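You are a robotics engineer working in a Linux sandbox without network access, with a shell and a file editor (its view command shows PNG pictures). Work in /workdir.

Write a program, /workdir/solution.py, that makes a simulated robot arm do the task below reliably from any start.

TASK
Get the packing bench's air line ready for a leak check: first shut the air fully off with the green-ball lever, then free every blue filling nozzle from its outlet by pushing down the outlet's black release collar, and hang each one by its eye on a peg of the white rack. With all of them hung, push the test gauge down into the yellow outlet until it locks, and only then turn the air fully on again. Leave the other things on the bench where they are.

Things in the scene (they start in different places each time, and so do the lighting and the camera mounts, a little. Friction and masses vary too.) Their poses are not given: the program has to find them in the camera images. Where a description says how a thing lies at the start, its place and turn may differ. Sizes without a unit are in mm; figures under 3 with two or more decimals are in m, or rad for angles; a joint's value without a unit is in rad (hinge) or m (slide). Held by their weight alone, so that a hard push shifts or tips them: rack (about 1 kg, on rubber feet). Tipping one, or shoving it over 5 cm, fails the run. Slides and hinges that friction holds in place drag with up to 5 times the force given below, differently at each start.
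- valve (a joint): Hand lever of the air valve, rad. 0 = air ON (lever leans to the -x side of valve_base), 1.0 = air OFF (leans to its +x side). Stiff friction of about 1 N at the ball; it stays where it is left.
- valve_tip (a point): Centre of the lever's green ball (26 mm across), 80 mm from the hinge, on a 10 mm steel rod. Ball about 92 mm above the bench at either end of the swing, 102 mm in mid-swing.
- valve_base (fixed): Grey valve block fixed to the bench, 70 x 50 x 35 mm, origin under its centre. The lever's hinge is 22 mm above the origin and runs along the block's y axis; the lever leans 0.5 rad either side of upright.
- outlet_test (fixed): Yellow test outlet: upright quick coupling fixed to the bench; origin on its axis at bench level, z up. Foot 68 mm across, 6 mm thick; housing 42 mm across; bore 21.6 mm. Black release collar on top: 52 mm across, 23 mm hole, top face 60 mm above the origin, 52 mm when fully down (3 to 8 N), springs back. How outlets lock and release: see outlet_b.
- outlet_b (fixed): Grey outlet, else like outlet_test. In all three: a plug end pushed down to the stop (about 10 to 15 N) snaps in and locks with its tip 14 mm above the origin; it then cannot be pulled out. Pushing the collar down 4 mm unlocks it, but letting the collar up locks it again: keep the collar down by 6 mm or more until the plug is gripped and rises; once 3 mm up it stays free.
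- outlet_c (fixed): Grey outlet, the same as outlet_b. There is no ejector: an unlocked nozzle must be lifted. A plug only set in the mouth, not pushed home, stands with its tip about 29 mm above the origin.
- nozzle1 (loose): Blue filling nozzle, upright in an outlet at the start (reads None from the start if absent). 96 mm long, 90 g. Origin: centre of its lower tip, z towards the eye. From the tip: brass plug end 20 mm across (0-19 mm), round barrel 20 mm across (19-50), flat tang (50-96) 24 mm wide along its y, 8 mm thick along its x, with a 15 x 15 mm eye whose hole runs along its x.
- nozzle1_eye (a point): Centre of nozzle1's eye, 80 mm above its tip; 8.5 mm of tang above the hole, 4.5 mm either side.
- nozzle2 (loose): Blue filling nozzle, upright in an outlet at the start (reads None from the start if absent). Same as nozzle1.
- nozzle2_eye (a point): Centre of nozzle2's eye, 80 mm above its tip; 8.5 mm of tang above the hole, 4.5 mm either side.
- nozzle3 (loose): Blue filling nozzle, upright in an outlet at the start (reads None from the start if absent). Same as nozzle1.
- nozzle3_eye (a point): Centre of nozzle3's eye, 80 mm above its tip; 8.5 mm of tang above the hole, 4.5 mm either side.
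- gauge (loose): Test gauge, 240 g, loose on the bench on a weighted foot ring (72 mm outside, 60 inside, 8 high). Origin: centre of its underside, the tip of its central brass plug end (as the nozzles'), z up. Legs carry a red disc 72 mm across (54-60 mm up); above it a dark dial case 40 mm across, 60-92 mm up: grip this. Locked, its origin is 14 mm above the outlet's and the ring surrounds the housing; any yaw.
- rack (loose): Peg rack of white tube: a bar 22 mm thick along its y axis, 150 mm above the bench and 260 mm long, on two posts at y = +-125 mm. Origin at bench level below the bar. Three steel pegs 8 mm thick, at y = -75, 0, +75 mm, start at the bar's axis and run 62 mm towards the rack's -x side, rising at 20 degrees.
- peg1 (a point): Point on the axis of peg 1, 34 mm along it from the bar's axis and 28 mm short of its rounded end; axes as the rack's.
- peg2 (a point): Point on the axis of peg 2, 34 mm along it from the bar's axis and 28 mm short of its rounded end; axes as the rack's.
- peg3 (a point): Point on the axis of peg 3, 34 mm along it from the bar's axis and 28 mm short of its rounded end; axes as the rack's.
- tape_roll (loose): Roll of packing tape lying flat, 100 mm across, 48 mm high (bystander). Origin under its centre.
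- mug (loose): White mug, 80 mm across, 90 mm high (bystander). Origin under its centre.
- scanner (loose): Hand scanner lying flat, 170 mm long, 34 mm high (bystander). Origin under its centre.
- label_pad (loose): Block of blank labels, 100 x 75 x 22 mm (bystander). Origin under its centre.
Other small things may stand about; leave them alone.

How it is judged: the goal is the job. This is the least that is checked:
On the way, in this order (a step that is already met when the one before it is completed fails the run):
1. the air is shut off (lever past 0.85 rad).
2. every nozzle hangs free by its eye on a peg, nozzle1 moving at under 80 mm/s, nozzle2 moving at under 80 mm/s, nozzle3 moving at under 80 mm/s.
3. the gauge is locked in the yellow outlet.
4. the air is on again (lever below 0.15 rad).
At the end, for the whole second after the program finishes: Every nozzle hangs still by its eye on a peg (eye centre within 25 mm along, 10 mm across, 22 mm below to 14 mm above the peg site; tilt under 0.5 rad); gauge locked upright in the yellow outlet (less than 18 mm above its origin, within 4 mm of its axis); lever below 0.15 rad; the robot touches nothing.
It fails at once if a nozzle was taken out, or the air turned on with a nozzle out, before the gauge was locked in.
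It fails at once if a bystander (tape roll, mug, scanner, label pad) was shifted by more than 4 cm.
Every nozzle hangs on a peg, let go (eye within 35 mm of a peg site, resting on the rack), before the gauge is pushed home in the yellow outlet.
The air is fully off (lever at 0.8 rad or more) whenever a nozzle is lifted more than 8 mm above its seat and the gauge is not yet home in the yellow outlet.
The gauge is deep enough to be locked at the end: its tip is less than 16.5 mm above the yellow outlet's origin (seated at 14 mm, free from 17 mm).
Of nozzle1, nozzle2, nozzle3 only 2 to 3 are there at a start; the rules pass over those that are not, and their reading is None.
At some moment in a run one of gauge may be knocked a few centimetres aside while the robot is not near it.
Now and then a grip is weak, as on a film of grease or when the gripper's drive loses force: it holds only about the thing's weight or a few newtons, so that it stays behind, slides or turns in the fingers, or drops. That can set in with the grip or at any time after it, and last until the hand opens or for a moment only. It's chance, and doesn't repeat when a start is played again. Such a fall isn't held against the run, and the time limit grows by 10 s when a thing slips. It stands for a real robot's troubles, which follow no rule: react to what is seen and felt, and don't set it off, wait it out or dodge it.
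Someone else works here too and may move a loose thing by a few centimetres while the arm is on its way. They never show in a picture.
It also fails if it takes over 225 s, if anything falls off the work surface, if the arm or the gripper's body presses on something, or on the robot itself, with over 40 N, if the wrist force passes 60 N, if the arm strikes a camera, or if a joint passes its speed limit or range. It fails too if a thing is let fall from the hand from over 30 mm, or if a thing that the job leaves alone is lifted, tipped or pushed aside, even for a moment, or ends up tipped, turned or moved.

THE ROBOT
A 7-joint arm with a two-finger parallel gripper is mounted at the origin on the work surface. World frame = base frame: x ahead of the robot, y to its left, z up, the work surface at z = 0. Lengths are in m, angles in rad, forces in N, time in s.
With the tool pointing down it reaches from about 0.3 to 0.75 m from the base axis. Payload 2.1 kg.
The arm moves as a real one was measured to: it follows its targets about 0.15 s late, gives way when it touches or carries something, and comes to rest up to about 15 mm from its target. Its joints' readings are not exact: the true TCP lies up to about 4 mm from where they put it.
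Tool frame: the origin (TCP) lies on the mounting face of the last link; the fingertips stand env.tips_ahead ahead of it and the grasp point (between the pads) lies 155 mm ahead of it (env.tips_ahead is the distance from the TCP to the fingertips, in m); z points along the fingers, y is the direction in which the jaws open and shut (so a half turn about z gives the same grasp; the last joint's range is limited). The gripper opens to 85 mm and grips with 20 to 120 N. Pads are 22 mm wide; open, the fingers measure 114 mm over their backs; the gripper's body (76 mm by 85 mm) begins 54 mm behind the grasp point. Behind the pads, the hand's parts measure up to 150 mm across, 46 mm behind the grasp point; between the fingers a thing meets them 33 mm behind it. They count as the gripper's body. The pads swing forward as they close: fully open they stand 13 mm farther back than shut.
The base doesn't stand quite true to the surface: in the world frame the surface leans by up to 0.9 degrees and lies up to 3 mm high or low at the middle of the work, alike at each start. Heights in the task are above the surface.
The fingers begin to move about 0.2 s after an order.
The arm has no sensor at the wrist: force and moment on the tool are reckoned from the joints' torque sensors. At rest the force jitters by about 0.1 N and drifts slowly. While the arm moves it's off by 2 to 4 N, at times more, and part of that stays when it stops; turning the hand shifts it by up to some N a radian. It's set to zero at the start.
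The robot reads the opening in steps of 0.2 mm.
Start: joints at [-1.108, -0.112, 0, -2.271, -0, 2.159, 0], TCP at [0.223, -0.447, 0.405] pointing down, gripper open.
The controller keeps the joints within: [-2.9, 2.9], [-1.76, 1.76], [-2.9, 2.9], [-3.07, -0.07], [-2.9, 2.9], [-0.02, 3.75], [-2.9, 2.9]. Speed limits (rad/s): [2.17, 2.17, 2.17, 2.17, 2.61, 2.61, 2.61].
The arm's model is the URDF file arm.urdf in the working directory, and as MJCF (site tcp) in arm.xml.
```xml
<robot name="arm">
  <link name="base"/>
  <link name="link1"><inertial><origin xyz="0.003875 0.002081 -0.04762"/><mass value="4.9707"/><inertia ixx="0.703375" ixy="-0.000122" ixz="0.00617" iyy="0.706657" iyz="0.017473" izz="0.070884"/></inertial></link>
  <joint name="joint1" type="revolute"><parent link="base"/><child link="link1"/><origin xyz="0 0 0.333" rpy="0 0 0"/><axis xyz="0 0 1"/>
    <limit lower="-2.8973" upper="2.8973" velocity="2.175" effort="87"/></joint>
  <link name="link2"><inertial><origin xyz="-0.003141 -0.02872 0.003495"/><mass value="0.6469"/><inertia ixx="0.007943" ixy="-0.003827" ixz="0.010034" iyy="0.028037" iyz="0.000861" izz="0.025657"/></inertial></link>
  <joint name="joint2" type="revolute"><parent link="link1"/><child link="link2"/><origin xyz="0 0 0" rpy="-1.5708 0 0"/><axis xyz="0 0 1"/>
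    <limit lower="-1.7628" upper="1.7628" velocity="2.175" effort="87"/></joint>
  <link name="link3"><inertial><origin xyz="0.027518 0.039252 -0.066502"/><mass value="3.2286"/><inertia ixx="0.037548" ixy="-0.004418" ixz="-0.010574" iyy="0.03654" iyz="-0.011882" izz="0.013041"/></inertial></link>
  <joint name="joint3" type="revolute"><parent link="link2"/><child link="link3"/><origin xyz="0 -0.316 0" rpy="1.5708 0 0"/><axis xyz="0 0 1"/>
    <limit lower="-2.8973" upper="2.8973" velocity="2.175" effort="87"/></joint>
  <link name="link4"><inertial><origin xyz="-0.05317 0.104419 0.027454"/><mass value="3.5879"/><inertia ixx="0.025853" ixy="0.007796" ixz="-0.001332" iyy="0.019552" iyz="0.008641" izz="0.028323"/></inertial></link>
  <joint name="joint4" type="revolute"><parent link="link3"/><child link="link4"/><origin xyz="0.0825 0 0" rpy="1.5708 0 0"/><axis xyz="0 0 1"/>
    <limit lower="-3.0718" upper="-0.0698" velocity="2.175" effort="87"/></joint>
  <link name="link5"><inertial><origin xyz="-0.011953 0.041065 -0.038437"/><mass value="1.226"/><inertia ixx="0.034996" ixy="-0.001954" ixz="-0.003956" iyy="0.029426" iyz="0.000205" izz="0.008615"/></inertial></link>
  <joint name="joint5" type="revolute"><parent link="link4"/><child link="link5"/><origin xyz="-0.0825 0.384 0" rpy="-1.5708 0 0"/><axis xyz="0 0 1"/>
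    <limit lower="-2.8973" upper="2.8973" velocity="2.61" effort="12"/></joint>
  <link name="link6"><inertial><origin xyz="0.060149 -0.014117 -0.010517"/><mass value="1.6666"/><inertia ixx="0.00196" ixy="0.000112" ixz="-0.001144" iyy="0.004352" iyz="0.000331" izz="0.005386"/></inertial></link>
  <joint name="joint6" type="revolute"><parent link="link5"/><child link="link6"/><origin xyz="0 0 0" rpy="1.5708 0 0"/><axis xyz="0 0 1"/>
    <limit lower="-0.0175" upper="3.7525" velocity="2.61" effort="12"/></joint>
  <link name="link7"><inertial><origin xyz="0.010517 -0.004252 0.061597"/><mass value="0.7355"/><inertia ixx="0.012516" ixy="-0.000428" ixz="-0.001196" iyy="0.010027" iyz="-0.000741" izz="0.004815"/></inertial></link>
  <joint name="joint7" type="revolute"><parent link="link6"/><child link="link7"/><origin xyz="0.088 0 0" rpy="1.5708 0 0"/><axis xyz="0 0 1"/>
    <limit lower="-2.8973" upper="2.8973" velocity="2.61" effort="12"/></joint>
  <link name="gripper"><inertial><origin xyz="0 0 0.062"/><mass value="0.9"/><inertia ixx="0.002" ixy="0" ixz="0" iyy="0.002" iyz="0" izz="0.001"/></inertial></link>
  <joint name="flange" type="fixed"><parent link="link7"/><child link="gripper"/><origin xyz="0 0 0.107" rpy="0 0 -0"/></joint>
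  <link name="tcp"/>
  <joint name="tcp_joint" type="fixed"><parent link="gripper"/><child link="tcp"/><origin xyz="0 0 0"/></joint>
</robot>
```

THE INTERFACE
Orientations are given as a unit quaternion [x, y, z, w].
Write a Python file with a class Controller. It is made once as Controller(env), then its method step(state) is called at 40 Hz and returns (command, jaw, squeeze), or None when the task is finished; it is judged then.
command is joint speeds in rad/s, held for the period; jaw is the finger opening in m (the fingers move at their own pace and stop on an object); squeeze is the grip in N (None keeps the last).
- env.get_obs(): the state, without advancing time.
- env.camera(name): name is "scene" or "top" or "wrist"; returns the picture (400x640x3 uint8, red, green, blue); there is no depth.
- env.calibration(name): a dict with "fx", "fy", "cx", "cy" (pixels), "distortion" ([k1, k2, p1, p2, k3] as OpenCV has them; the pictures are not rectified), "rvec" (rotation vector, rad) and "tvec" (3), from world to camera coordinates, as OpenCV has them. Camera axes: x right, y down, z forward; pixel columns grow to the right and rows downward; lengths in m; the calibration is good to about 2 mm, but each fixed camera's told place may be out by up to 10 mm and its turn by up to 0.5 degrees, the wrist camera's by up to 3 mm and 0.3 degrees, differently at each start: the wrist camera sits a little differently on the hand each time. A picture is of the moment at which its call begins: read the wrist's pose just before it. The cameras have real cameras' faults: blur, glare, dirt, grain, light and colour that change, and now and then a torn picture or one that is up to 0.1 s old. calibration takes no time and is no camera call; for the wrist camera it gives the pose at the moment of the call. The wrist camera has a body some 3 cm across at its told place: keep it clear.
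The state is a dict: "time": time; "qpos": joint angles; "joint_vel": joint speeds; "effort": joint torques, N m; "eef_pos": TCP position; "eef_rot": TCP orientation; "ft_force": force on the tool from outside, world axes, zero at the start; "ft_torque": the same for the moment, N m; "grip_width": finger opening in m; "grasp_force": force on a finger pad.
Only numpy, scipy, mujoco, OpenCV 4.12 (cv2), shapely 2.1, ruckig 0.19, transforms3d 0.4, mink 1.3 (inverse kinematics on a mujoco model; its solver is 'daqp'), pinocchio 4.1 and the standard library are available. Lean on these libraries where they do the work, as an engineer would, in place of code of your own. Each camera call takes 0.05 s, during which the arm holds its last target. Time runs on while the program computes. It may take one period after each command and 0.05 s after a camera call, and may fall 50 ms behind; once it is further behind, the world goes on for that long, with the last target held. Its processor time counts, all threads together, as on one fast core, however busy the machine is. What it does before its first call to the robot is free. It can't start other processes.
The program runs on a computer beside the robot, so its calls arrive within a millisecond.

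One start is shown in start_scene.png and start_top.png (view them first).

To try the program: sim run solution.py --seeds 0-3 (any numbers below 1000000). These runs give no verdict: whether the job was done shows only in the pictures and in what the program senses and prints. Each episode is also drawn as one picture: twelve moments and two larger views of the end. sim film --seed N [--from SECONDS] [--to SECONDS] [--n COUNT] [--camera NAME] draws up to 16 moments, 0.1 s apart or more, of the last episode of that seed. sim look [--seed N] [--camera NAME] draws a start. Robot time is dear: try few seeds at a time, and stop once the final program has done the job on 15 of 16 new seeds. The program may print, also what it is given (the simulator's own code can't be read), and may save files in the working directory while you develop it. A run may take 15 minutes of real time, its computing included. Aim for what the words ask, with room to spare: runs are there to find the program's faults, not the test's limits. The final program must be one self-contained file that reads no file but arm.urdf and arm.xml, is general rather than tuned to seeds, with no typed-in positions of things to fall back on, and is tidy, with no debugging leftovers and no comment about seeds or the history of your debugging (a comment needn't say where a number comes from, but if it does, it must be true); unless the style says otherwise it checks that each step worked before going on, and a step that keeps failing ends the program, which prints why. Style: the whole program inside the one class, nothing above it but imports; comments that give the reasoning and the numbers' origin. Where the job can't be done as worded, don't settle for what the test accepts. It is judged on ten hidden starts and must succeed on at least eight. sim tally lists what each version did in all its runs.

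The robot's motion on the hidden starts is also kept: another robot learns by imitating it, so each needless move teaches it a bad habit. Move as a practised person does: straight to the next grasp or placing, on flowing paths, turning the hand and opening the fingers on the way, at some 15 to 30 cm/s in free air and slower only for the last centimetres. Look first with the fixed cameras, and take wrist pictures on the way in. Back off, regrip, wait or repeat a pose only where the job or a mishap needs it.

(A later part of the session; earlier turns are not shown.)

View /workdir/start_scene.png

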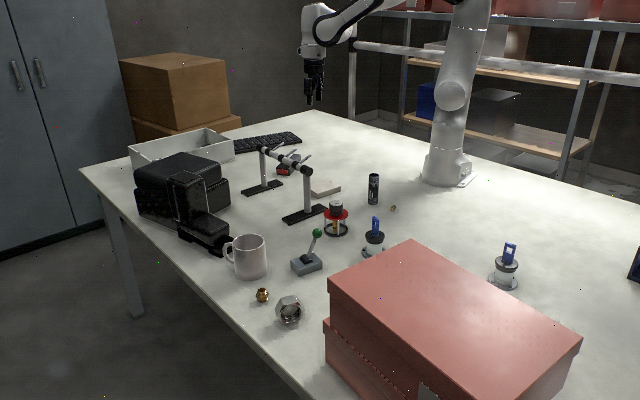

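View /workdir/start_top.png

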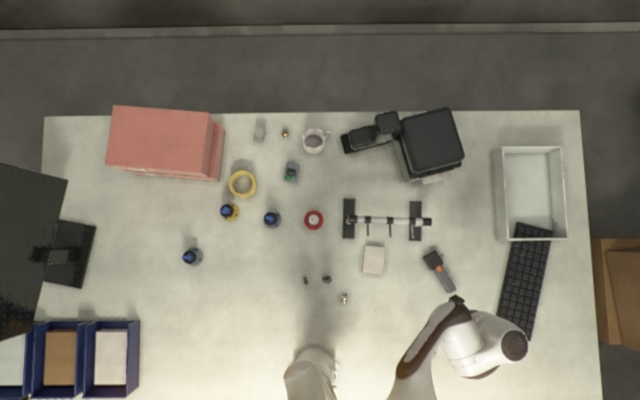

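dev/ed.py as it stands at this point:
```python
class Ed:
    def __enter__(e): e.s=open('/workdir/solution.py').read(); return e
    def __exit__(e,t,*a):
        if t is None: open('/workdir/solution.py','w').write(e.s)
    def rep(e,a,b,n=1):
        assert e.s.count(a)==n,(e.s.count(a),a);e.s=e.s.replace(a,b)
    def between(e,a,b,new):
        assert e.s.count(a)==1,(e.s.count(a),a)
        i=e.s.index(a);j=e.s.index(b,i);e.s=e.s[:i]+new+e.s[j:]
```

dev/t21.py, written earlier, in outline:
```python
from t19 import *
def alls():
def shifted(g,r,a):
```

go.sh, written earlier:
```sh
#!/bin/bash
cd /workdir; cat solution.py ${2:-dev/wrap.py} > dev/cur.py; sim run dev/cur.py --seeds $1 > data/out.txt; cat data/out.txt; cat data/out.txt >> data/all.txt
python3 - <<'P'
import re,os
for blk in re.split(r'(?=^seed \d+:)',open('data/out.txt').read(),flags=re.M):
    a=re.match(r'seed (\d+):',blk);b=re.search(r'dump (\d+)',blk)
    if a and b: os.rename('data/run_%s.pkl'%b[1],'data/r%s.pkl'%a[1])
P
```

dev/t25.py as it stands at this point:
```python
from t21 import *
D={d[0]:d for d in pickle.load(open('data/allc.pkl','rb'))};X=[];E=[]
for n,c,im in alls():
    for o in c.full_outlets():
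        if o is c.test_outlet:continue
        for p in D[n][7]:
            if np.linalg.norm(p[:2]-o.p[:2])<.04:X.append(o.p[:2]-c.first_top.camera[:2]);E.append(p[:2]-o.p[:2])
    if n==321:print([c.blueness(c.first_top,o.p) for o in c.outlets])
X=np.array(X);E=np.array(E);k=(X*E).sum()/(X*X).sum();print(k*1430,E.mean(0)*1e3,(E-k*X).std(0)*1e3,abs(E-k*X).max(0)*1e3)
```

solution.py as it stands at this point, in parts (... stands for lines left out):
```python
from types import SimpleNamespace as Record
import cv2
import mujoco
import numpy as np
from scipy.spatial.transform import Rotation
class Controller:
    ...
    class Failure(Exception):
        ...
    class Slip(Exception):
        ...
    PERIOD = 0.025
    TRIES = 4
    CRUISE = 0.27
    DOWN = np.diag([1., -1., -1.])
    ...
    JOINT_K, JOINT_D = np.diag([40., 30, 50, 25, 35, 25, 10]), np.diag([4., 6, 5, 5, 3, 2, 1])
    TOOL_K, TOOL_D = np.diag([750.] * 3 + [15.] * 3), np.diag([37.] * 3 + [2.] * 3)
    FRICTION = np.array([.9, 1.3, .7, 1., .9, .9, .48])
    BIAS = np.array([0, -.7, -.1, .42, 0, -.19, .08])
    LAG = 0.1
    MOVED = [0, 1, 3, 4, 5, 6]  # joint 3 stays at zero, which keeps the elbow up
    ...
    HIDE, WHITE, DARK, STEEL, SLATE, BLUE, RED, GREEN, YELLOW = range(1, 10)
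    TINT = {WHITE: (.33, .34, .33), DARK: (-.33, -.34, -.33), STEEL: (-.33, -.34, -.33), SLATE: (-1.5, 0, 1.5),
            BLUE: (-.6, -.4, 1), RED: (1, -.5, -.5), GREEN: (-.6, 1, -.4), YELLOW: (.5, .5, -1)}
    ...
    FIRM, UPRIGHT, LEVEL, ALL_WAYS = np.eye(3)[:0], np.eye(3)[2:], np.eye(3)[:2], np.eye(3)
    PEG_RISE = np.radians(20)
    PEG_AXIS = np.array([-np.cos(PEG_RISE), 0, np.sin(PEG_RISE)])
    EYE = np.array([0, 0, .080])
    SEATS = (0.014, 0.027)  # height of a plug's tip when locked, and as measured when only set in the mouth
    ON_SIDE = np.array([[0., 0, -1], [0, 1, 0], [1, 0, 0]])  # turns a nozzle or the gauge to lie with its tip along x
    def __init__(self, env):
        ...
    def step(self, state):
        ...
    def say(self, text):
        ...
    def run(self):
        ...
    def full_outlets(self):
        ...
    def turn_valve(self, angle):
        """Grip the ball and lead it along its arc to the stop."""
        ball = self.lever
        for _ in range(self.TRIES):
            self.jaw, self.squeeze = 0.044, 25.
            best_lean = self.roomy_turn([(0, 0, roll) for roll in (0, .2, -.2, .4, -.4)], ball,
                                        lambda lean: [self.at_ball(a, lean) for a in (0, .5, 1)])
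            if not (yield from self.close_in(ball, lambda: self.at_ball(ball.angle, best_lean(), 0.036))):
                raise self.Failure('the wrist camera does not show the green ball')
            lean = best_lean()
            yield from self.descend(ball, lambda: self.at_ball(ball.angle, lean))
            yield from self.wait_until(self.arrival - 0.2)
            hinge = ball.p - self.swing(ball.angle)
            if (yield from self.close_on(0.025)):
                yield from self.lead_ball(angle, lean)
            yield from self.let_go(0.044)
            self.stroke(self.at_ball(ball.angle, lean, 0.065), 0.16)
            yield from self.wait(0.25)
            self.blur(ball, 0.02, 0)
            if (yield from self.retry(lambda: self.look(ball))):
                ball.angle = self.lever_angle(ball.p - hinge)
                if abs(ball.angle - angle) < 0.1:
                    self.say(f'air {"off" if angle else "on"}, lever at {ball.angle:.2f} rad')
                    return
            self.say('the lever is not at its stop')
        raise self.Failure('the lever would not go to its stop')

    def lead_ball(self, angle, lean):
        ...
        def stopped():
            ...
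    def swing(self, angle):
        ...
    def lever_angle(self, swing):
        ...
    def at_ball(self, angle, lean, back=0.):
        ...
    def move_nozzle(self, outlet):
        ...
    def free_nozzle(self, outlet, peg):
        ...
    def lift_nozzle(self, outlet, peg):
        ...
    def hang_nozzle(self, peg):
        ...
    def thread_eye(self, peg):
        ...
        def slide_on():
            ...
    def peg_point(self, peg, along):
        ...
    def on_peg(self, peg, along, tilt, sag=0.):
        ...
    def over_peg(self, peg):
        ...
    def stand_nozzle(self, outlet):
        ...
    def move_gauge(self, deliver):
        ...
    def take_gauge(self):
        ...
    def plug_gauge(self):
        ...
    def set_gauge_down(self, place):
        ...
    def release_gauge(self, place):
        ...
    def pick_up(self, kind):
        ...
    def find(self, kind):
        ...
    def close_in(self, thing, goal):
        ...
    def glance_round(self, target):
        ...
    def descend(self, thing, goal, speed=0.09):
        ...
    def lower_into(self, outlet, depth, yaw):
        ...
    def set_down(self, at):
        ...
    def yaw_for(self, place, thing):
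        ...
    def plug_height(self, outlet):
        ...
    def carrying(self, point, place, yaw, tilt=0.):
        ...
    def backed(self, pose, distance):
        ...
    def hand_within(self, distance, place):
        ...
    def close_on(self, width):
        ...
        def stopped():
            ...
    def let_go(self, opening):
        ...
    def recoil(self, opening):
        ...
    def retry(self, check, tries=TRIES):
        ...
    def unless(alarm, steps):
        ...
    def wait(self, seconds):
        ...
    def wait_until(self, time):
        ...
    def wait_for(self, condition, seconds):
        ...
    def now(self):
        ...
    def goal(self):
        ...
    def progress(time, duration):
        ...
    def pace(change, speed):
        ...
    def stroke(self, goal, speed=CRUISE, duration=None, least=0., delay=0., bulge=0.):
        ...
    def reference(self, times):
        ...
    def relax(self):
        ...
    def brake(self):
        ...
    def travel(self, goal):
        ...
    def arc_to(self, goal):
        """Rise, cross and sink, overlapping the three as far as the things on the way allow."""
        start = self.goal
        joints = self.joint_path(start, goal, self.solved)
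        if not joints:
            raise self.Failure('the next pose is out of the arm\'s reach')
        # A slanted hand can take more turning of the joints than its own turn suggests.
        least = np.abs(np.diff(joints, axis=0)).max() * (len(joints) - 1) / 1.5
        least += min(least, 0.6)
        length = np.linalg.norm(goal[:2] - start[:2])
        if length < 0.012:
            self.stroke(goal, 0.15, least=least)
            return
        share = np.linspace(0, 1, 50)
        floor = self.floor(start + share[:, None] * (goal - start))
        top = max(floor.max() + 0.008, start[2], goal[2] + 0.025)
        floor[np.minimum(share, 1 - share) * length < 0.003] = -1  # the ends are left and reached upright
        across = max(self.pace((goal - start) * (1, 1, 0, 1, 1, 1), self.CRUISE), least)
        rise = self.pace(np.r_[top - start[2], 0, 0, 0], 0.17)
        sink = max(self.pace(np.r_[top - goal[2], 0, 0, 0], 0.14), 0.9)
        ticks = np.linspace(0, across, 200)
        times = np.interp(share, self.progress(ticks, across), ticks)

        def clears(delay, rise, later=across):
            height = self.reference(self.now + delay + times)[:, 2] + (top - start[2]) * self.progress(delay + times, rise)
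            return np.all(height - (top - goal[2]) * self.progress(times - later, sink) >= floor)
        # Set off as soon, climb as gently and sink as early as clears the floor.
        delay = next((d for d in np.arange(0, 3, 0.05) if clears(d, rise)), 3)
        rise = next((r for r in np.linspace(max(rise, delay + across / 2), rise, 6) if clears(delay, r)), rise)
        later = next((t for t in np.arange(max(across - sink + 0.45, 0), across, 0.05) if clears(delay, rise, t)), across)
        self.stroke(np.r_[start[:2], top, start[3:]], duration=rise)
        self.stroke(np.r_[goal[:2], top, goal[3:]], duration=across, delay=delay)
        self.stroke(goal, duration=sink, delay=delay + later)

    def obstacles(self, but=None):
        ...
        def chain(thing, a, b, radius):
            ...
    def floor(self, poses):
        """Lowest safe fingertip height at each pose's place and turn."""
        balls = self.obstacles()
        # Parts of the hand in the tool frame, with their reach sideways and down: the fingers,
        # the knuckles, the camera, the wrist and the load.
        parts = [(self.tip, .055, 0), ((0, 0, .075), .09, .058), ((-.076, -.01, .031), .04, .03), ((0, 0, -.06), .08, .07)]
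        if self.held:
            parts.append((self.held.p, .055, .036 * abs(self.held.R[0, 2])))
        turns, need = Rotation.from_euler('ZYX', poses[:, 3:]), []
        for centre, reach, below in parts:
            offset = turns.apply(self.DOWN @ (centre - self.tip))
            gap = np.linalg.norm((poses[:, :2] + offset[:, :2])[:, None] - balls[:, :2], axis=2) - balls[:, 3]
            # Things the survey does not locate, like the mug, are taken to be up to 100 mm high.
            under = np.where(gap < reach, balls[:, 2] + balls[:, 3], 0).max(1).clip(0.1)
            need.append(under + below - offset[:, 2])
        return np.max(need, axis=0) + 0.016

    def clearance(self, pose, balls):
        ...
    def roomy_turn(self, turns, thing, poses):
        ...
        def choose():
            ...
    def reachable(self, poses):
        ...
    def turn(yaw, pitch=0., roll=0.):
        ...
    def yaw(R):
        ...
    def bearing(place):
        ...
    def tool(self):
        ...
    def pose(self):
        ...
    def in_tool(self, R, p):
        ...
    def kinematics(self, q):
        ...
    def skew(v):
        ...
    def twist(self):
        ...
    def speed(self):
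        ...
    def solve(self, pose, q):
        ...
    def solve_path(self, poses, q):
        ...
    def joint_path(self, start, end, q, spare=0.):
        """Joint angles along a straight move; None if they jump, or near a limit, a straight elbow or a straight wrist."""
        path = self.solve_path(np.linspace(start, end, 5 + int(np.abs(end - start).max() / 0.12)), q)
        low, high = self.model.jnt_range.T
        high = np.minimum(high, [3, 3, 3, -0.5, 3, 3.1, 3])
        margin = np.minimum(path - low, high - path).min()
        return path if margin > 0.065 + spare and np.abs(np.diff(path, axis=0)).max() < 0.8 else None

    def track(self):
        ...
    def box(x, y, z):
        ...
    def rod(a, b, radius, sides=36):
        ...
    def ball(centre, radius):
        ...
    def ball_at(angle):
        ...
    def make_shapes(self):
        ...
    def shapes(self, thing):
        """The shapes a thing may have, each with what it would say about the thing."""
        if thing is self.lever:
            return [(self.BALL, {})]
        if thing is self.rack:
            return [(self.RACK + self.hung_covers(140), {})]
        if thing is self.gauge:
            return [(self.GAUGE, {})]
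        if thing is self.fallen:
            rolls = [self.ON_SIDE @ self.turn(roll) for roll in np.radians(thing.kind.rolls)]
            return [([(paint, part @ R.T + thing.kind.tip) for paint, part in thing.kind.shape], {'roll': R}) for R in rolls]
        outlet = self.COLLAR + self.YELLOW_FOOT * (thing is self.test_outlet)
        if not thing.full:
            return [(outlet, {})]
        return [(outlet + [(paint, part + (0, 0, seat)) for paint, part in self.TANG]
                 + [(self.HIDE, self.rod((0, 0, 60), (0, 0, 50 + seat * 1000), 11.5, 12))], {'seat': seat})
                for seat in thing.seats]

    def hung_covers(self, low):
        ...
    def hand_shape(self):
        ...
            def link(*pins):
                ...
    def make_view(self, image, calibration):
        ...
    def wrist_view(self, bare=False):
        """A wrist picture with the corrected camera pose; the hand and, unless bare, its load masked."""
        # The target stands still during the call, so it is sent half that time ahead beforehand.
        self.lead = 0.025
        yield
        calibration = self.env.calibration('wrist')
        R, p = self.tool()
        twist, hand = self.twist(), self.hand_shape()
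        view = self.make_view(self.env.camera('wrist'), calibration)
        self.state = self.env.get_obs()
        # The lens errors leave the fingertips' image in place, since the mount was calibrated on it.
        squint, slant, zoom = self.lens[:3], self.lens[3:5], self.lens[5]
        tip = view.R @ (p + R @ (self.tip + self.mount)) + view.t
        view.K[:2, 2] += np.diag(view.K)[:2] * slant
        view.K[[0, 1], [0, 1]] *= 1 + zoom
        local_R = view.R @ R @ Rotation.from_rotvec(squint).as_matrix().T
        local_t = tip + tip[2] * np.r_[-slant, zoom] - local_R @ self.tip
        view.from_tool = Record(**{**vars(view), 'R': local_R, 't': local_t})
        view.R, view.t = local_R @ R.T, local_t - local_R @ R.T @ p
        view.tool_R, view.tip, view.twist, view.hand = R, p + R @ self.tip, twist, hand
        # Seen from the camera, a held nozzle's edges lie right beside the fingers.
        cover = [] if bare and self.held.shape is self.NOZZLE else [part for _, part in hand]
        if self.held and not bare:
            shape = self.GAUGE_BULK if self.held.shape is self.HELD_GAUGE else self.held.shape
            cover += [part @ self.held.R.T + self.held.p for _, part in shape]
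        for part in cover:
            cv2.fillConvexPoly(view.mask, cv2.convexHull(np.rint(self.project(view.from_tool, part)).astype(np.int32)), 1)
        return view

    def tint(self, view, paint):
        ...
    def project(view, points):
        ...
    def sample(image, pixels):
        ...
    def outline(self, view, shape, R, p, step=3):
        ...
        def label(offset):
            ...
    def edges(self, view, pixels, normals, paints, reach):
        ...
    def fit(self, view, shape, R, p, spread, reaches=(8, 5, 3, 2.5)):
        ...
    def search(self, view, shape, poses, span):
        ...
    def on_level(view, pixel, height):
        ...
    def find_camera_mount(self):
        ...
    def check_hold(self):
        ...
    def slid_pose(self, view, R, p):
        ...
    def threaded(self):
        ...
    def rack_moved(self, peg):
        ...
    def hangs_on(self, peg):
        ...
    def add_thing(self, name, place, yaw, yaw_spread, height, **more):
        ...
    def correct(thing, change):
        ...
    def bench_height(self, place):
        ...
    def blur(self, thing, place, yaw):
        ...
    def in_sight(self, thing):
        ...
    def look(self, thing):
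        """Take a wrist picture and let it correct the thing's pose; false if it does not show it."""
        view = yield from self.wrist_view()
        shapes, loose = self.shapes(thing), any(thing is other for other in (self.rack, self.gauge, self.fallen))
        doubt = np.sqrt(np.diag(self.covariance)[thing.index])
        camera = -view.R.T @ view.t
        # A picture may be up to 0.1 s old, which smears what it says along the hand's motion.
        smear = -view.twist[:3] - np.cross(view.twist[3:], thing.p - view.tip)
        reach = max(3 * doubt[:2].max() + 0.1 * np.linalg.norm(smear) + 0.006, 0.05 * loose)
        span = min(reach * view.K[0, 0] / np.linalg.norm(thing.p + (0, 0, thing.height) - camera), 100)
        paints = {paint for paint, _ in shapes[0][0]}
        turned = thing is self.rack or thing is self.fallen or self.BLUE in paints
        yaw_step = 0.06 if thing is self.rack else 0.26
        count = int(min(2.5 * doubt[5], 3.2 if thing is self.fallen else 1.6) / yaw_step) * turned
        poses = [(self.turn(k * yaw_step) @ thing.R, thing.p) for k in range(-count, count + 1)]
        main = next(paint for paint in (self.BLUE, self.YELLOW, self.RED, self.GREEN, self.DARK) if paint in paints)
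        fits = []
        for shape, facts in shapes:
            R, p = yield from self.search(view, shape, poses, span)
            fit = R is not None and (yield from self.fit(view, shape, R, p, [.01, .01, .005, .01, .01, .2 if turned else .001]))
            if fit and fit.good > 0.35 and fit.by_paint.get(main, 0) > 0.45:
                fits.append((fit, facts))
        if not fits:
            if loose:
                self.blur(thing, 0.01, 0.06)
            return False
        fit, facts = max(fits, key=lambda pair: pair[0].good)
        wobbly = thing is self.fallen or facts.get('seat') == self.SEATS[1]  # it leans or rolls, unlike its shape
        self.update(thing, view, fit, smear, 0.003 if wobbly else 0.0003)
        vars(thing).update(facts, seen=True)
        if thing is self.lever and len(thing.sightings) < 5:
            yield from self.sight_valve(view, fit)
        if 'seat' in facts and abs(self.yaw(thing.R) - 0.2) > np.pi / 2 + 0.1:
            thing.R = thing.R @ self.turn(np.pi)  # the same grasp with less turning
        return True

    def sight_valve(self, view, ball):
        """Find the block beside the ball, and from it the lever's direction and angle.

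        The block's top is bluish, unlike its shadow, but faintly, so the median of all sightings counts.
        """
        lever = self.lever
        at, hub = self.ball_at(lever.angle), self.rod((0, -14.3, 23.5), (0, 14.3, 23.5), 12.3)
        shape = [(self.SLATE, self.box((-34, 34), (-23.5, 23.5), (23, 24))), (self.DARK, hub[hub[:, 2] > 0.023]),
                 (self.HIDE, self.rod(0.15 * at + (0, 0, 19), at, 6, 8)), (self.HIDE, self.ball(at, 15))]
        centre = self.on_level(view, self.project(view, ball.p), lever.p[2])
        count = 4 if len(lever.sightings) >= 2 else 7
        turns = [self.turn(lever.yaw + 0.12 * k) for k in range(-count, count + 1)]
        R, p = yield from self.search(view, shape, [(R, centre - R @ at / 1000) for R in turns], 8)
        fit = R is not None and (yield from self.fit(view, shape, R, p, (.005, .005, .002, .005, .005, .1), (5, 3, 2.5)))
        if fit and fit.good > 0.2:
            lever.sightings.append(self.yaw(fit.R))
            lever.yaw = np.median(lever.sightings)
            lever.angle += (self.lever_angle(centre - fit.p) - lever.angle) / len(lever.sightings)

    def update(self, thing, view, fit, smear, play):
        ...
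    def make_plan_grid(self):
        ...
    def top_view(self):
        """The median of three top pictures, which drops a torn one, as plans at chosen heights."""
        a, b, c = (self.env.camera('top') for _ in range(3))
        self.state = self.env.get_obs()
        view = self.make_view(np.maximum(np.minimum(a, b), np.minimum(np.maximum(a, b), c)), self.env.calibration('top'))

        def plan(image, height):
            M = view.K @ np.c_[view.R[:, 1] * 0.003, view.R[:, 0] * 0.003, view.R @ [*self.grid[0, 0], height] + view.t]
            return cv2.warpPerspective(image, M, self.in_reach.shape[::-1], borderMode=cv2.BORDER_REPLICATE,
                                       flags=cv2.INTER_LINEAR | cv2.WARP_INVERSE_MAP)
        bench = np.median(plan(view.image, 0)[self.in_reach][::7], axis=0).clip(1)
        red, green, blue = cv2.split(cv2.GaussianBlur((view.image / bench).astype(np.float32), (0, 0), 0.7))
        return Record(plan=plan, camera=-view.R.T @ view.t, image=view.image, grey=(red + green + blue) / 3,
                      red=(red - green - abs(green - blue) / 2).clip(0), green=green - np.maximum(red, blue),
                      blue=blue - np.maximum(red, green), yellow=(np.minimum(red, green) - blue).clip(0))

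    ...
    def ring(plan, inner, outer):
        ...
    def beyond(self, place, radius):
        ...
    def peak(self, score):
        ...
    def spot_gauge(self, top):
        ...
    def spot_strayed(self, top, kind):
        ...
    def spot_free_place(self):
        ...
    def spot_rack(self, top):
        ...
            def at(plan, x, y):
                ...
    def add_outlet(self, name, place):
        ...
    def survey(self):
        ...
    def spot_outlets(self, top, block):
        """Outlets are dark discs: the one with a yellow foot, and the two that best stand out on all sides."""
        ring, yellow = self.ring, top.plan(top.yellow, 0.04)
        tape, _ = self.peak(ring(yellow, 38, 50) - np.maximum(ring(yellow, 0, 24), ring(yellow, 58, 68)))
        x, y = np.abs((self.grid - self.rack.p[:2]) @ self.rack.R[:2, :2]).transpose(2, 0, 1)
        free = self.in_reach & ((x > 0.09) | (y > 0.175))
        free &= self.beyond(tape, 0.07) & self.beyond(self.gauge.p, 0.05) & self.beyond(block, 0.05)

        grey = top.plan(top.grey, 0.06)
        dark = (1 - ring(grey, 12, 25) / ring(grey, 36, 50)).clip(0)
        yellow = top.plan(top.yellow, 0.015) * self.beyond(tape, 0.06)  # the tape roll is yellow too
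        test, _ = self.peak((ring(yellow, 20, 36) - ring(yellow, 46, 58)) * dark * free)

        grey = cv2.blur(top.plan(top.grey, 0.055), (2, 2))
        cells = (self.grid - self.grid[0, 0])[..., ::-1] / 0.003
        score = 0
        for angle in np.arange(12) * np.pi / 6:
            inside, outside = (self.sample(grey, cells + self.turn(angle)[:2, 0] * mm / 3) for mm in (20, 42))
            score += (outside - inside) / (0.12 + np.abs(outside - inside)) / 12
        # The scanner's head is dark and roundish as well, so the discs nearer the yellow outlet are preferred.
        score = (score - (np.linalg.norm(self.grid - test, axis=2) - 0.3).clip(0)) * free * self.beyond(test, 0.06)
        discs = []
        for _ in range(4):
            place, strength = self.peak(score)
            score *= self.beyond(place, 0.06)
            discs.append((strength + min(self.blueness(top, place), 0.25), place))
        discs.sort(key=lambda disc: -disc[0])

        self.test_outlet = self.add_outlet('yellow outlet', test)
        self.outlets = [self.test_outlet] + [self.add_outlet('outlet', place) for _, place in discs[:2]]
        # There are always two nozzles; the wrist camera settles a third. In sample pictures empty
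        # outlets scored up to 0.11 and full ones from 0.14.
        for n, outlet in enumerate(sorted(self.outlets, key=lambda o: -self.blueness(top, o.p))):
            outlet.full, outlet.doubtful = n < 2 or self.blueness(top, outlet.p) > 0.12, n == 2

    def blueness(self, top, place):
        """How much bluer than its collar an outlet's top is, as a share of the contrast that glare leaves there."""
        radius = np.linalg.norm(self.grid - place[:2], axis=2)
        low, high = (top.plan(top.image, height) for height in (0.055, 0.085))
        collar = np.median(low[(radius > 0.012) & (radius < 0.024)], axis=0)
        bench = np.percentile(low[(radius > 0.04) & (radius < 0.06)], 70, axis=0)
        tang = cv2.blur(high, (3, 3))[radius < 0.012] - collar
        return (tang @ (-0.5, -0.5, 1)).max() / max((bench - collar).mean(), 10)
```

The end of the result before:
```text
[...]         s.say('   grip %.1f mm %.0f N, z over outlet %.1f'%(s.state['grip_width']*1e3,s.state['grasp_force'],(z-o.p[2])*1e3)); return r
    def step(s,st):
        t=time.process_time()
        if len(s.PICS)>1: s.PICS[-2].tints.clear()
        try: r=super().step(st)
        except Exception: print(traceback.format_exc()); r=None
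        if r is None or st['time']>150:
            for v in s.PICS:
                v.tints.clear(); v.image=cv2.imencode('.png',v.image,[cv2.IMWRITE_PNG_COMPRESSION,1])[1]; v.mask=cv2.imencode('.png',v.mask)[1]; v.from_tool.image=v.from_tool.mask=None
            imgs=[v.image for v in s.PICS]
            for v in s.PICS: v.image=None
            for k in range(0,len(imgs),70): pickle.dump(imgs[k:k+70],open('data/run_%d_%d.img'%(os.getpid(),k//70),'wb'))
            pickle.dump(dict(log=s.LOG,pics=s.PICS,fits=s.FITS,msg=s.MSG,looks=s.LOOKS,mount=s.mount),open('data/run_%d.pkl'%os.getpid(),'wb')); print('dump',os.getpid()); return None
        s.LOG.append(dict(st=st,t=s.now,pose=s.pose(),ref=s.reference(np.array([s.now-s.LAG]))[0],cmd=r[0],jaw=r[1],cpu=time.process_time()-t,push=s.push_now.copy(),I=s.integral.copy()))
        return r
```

```bash
cd /workdir && python3 - <<'E'
import sys;sys.path.insert(0,'dev')
from ed import Ed
with Ed() as e:
    e.rep("grey = cv2.blur(top.plan(top.grey, 0.055), (2, 2))","grey = top.plan(top.grey, 0.03)  # half an outlet's height, since its foot is dark too")
    e.rep("for height in (0.055, 0.085))","for height in (0.055, 0.09))")
E
cat >> dev/t25.py <<'E'
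B=[(round(c.blueness(c.first_top,o.p),2),n) for n,c,im in CS for o in c.outlets];B.sort();print([(float(b),n) for b,n in B if .06<b<.27], sum(b<.15 for b,n in B))
for n,c,im in CS:
    old=D[n][7];new=[o.p for o in c.full_outlets()]
    if len(old)!=len(new) or any(min(np.linalg.norm(o[:2]-p[:2]) for p in new)>.02 for o in old):print(n,[o[:2] for o in old],[o[:2] for o in new])
E
sed -i 's/^for n,c,im in alls():/CS=list(alls())\nfor n,c,im in CS:/' dev/t25.py; python3 dev/t25.py
```

```text
[np.float64(0.12033195020746888), np.float64(0.30428571428571427), np.float64(0.3454258675078864)]
8.110800044805748 [-0.27  1.57] [2.7  5.27] [ 8.21 16.21]
[(0.07, 14), (0.07, 27), (0.07, 357), (0.08, 300), (0.09, 323), (0.11, 352), (0.12, 321), (0.24, 340)] 66
317 [array([0.44, 0.11]), array([ 0.43, -0.25])] [array([0.44, 0.22]), array([0.44, 0.11])]
321 [array([0.49, 0.16]), array([0.44, 0.37])] [array([0.45, 0.02]), array([0.49, 0.16]), array([0.44, 0.37])]
339 [array([0.45, 0.08]), array([0.55, 0.29]), array([ 0.41, -0.38])] [array([0.45, 0.08]), array([0.54, 0.28])]
358 [array([0.6 , 0.31]), array([ 0.48, -0.42])] [array([0.46, 0.45]), array([0.5 , 0.19]), array([0.6 , 0.29])]
367 [array([0.54, 0.31]), array([ 0.44, -0.38])] [array([0.54, 0.31]), array([0.4 , 0.28])]
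```

```bash
cd /workdir && python3 - <<'E'
import sys;sys.path.insert(0,'dev')
from ed import Ed
with Ed() as e:
    e.rep('''        # There are always two nozzles; the wrist camera settles a third. In sample pictures empty
        # outlets scored up to 0.11 and full ones from 0.14.''','''        # There are always two nozzles; the wrist camera confirms a third. In sample pictures empty
        # outlets scored up to 0.12 and full ones from 0.24.''')
    e.rep("o.p) > 0.12, n == 2".replace('o.p','outlet.p'),"outlet.p) > 0.16, n == 2")
    e.rep('''            best_lean = self.roomy_turn([(0, 0, roll) for roll in (0, .2, -.2, .4, -.4)], ball,
                                        lambda lean: [self.at_ball(a, lean) for a in (0, .5, 1)])
''','''            best_lean = self.roomy_turn(leans, ball, lambda lean: [self.at_ball(a, lean) for a in (0, .5, 1)])
''')
    e.rep('''        ball = self.lever
        for _ in range(self.TRIES):
            self.jaw, self.squeeze = 0.044''','''        ball = self.lever
        leans = [(0, pitch, roll) for pitch in (0, -.3, .3, -.6, -.85) for roll in (0, .2, -.2, .4, -.4)]
        for _ in range(self.TRIES):
            self.jaw, self.squeeze = 0.044''')
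E
cat > dev/t26.py <<'E'
from t21 import *
leans = [(0, pitch, roll) for pitch in (0, -.3, .3, -.6, -.85) for roll in (0, .2, -.2, .4, -.4)]
for n,c,im in alls():
    c.solved=c.state['qpos'].copy();c.jaw=.044;o=[]
    for hung in ([],[-.075,0,.075]):
        c.hung=hung
        try:lean=c.roomy_turn(leans,c.lever,lambda l:[c.at_ball(a,l) for a in(0,.5,1)])();room=min(c.clearance(c.at_ball(a,lean),c.obstacles(c.lever)) for a in(0,.5,1))
        except c.Failure:lean=None;room=0
        o.append((lean,round(room*1e3)))
    if o[1][0]!=(0,0,0):print(n,o,((c.lever.p-c.rack.p)@c.rack.R*1e3).round(),round(c.lever.yaw-c.yaw(c.rack.R),1))
E
python3 dev/t26.py; awk 'length>120{print FILENAME":"FNR": "length}' solution.py
```

```text
7 [((0, 0, -0.4), 28), ((0, 0, -0.4), 28)] [-50. 231.  93.] -0.3
9 [((0, -0.3, -0.4), 20), ((0, -0.3, -0.4), 20)] [-18. 227.  93.] -0.6
19 [((0, 0, -0.2), 18), ((0, 0, -0.2), 18)] [-63. 222.  93.] -0.1
20 [((0, 0, -0.2), 15), ((0, 0, -0.2), 15)] [-25. 212.  93.] -0.2
33 [((0, 0, -0.2), 29), ((0, 0, -0.2), 29)] [ 24. 224.  93.] -0.3
102 [(None, 0), (None, 0)] [-54.  12.  93.] 0.6
306 [((0, 0, -0.4), 20), ((0, 0, -0.4), 20)] [-40. 207.  93.] -0.1
308 [((0, 0, -0.2), 26), ((0, 0, -0.2), 26)] [-36. 225.  93.] -0.1
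317 [((0, 0, -0.2), 29), ((0, 0, -0.2), 29)] [-28. 264.  93.] -0.6
333 [((0, -0.3, 0.2), 14), ((0, -0.3, 0.2), 14)] [-166.   52.   93.] 0.2
358 [((0, 0.3, -0.4), 7), ((0, 0.3, -0.4), 7)] [167. 234.  93.] -0.9
359 [((0, 0, -0.2), 20), ((0, 0, -0.2), 20)] [-23. 227.  93.] -0.3
370 [((0, 0, -0.2), 16), ((0, 0, -0.2), 16)] [ 33. 199.  93.] 0.2
377 [((0, 0, -0.2), 18), ((0, 0, -0.2), 18)] [-14. 216.  93.] -0.1
378 [((0, -0.3, -0.2), 12), ((0, -0.3, -0.2), 12)] [-89. 223.  93.] -0.3
solution.py:756: 123
solution.py:761: 122
solution.py:790: 123
solution.py:910: 123
solution.py:1030: 125
solution.py:1095: 122
solution.py:1375: 128
solution.py:1405: 121
solution.py:1455: 121
```

```bash
cd /workdir && cat > dev/t27.py <<'E'
from t21 import *
L=[]
for n,c,im in alls():
    r=np.hypot(*c.lever.p[:2])
    if n not in (9,358,378,317,333) and r<.68:continue
    c.solved=c.state['qpos'].copy();c.jaw=.044
    print(n,c.lever.p,round(r,3),round(c.lever.yaw,2),[(round(min(c.clearance(c.at_ball(a,l),c.obstacles(c.lever)) for a in(0,.5,1))*1e3),c.reachable([c.at_ball(a,l) for a in (0,.5,1)])) for l in [(0,0,0),(0,0,-.2),(0,0,-.4),(0,-.3,0),(0,-.3,-.2)]])
    if n in (9,358,378,317,333):
      p=c.first_top.plan(im,.05);p=np.clip(p*(190/np.median(p)),0,255).astype('u1')
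      for x in [c.lever.p,c.lever.p-c.swing(0),c.gauge.p]:
        i,j=((x[:2]-c.grid[0,0])/.003).astype(int);cv2.circle(p,(int(j),int(i)),6,(255,0,255),1)
      L.append(cv2.resize(p[::-1,::-1][20:210,90:380],None,fx=2,fy=2,interpolation=cv2.INTER_CUBIC))
sheet(L,'pics/a.png',1800)
E
python3 dev/t27.py
```

View /workdir/pics/a.png

```text
9 [0.69 0.1  0.09] 0.701 -0.7 [(-11, True), (7, True), (21, False), (-10, True), (8, True)]
317 [0.58 0.08 0.09] 0.585 -0.4 [(13, True), (29, True), (45, True), (21, True), (37, True)]
320 [0.68 0.13 0.09] 0.693 0.3 [(107, True), (96, True), (87, True), (92, True), (83, True)]
322 [0.68 0.07 0.09] 0.688 -0.1 [(61, True), (60, True), (58, True), (64, True), (59, True)]
333 [ 0.5  -0.06  0.09] 0.498 0.1 [(-3, True), (-3, True), (-3, True), (19, False), (19, False)]
358 [ 0.6  -0.04  0.09] 0.602 -0.6 [(0, True), (1, True), (4, True), (0, True), (0, True)]
370 [0.69 0.08 0.09] 0.697 0.3 [(4, True), (16, True), (21, True), (-8, True), (-6, True)]
375 [ 0.69 -0.04  0.09] 0.688 -0.5 [(107, True), (119, True), (118, True), (79, True), (79, True)]
378 [ 0.5  -0.03  0.09] 0.502 -0.4 [(2, True), (11, True), (12, True), (13, False), (12, True)]
```

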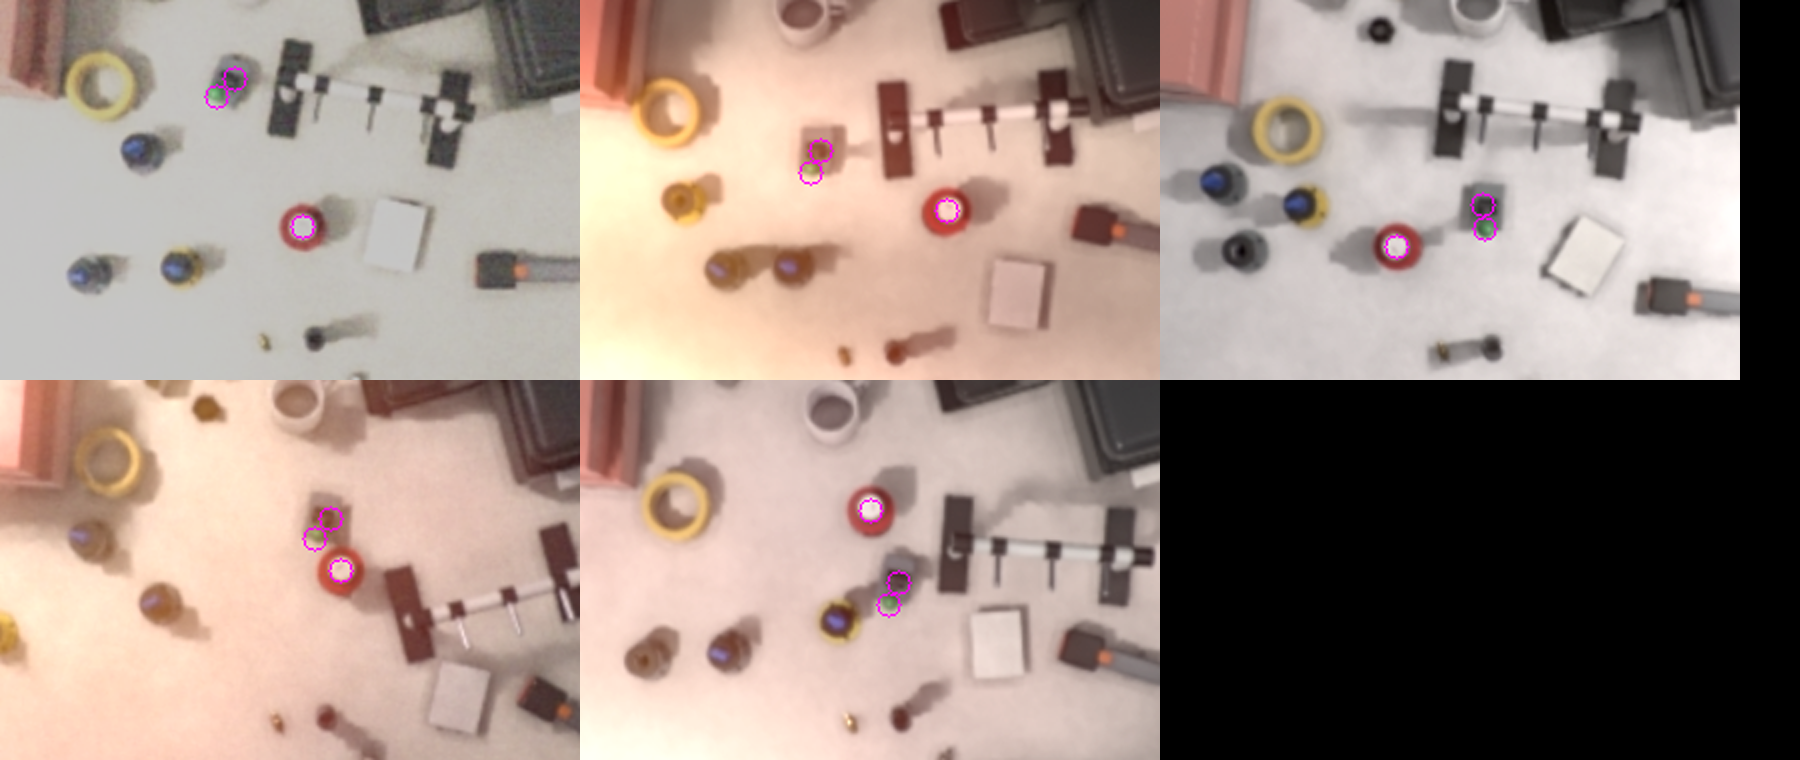

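```bash
cd /workdir && python3 - <<'E'
import sys;sys.path.insert(0,'dev')
from ed import Ed
with Ed() as e:
    e.rep('''            height = self.reference(self.now + delay + times)[:, 2] + (top - start[2]) * self.progress(delay + times, rise)
''','''            height = self.reference(self.now + delay + times)[:, 2]
            height += (top - start[2]) * self.progress(delay + times, rise)
''')
    e.rep('''        later = next((t for t in np.arange(max(across - sink + 0.45, 0), across, 0.05) if clears(delay, rise, t)), across)
''','''        earliest = max(across - sink + 0.45, 0)
        later = next((t for t in np.arange(earliest, across, 0.05) if clears(delay, rise, t)), across)
''')
    e.rep('''((0, 0, .075), .09, .058), ((-.076, -.01, .031), .04, .03), ((0, 0, -.06)''','''((0, 0, .075), .09, .058), ((-.076, -.01, .031), .04, .03),
                 ((0, 0, -.06)''')
    e.rep("None if they jump, or near a limit, a straight elbow or a straight wrist.","None if they jump, or near a limit or a straight elbow or wrist.")
    e.rep('''            return [([(paint, part @ R.T + thing.kind.tip) for paint, part in thing.kind.shape], {'roll': R}) for R in rolls]''','''            return [([(paint, part @ R.T + thing.kind.tip) for paint, part in thing.kind.shape], {'roll': R})
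                    for R in rolls]''')
    e.rep('''            cv2.fillConvexPoly(view.mask, cv2.convexHull(np.rint(self.project(view.from_tool, part)).astype(np.int32)), 1)''','''            pixels = np.rint(self.project(view.from_tool, part)).astype(np.int32)
            cv2.fillConvexPoly(view.mask, cv2.convexHull(pixels), 1)''')
    e.rep('''        fits = []
        for shape, facts in shapes:''','''        fits, spread = [], (.01, .01, .005, .01, .01, .2 if turned else .001)
        for shape, facts in shapes:''')
    e.rep("self.fit(view, shape, R, p, [.01, .01, .005, .01, .01, .2 if turned else .001]))","self.fit(view, shape, R, p, spread))")
    e.rep('''        fit = R is not None and (yield from self.fit(view, shape, R, p, (.005, .005, .002, .005, .005, .1), (5, 3, 2.5)))''','''        spread = .005, .005, .002, .005, .005, .1
        fit = R is not None and (yield from self.fit(view, shape, R, p, spread, (5, 3, 2.5)))''')
    e.rep('''        view = self.make_view(np.maximum(np.minimum(a, b), np.minimum(np.maximum(a, b), c)), self.env.calibration('top'))''','''        median = np.maximum(np.minimum(a, b), np.minimum(np.maximum(a, b), c))
        view = self.make_view(median, self.env.calibration('top'))''')
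E
awk 'length>120{print FILENAME":"FNR": "length}' solution.py; cat dev/go.sh dev/ends.py; dev/go.sh 317,333 2>&1 | grep -v '  hold\|  grip'
```

```text
#!/bin/bash
cd /workdir; cat solution.py ${2:-dev/wrap.py} > dev/cur.py; sim run dev/cur.py --seeds $1 > data/out.txt; cat data/out.txt; cat data/out.txt >> data/all.txt
python3 - <<'P'
import re,os,glob,pickle
for blk in re.split(r'(?=^seed \d+:)',open('data/out.txt').read(),flags=re.M):
    a=re.match(r'seed (\d+):',blk);b=re.search(r'dump (\d+)',blk)
    if a and b: 
        d=pickle.load(open('data/run_%s.pkl'%b[1],'rb'));im=sum((pickle.load(open(f,'rb')) for f in sorted(glob.glob('data/run_%s_*.img'%b[1]))),[])
        for v,i in zip(d['pics'],im):v.image=i
        pickle.dump(d,open('data/r%s.pkl'%a[1],'wb'))
        for f in glob.glob('data/run_%s[._]*'%b[1]):os.remove(f)
P
import sys,cv2,glob,os,numpy as np
sys.path.insert(0,'dev');from vis import sheet
L=[]
for s in sys.argv[1:]:
    f=max(glob.glob('pics/film_*_%s.png'%s),key=os.path.getmtime);im=cv2.imread(f)[...,::-1]
    a=cv2.resize(im[450:675,900:1200][40:190,50:290],None,fx=2.4,fy=2.4,interpolation=cv2.INTER_CUBIC)
    b=cv2.resize(im[675:,600:][130:330,130:450],None,fx=1.8,fy=1.8,interpolation=cv2.INTER_CUBIC)
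    w=cv2.resize(im[675:,:600],(480,360))
    r=np.hstack([a,b,w]).astype('f4');r=np.clip(r*185/np.percentile(b,70),0,255).astype('u1').copy();cv2.putText(r,s,(5,28),0,1,(255,0,255),2);L.append(r)
sheet(L,'pics/a.png',1632)
seed 317: ran (42.11 s, 0.63 s of it while the program computed)
  peaks (forces smoothed over 0.04 s; joint_speed as a share of its limit): {'wrist_N': 20.57, 'joint_speed': 0.57}; upsets: ['rack was moved 32 mm at 3.8 s']
  printed:
      0.1 s  2 nozzles seen
      6.3 s  air off, lever at 1.00 rad
     16.3 s  nozzle hung
     27.0 s  nozzle hung
     34.9 s  gauge locked at 16 mm
     39.8 s  air on, lever at 0.00 rad
     40.3 s  done
    dump 29371
seed 333: ran (45.91 s, 0.76 s of it while the program computed)
  peaks (forces smoothed over 0.04 s; joint_speed as a share of its limit): {'wrist_N': 18.17, 'joint_speed': 0.49}; upsets: ['gauge knocked at 24.7 s']
  printed:
      0.1 s  2 nozzles seen
      5.7 s  air off, lever at 0.97 rad
     10.3 s  the nozzle slipped
     19.8 s  nozzle hung
     30.7 s  nozzle hung
     38.0 s  gauge locked at 14 mm
     43.5 s  air on, lever at 0.00 rad
     44.0 s  done
    dump 29372
seed 317 drawn, picture: /workdir/pics/film_67_317.png
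seed 333 drawn, picture: /workdir/pics/film_67_333.png
2 run
```

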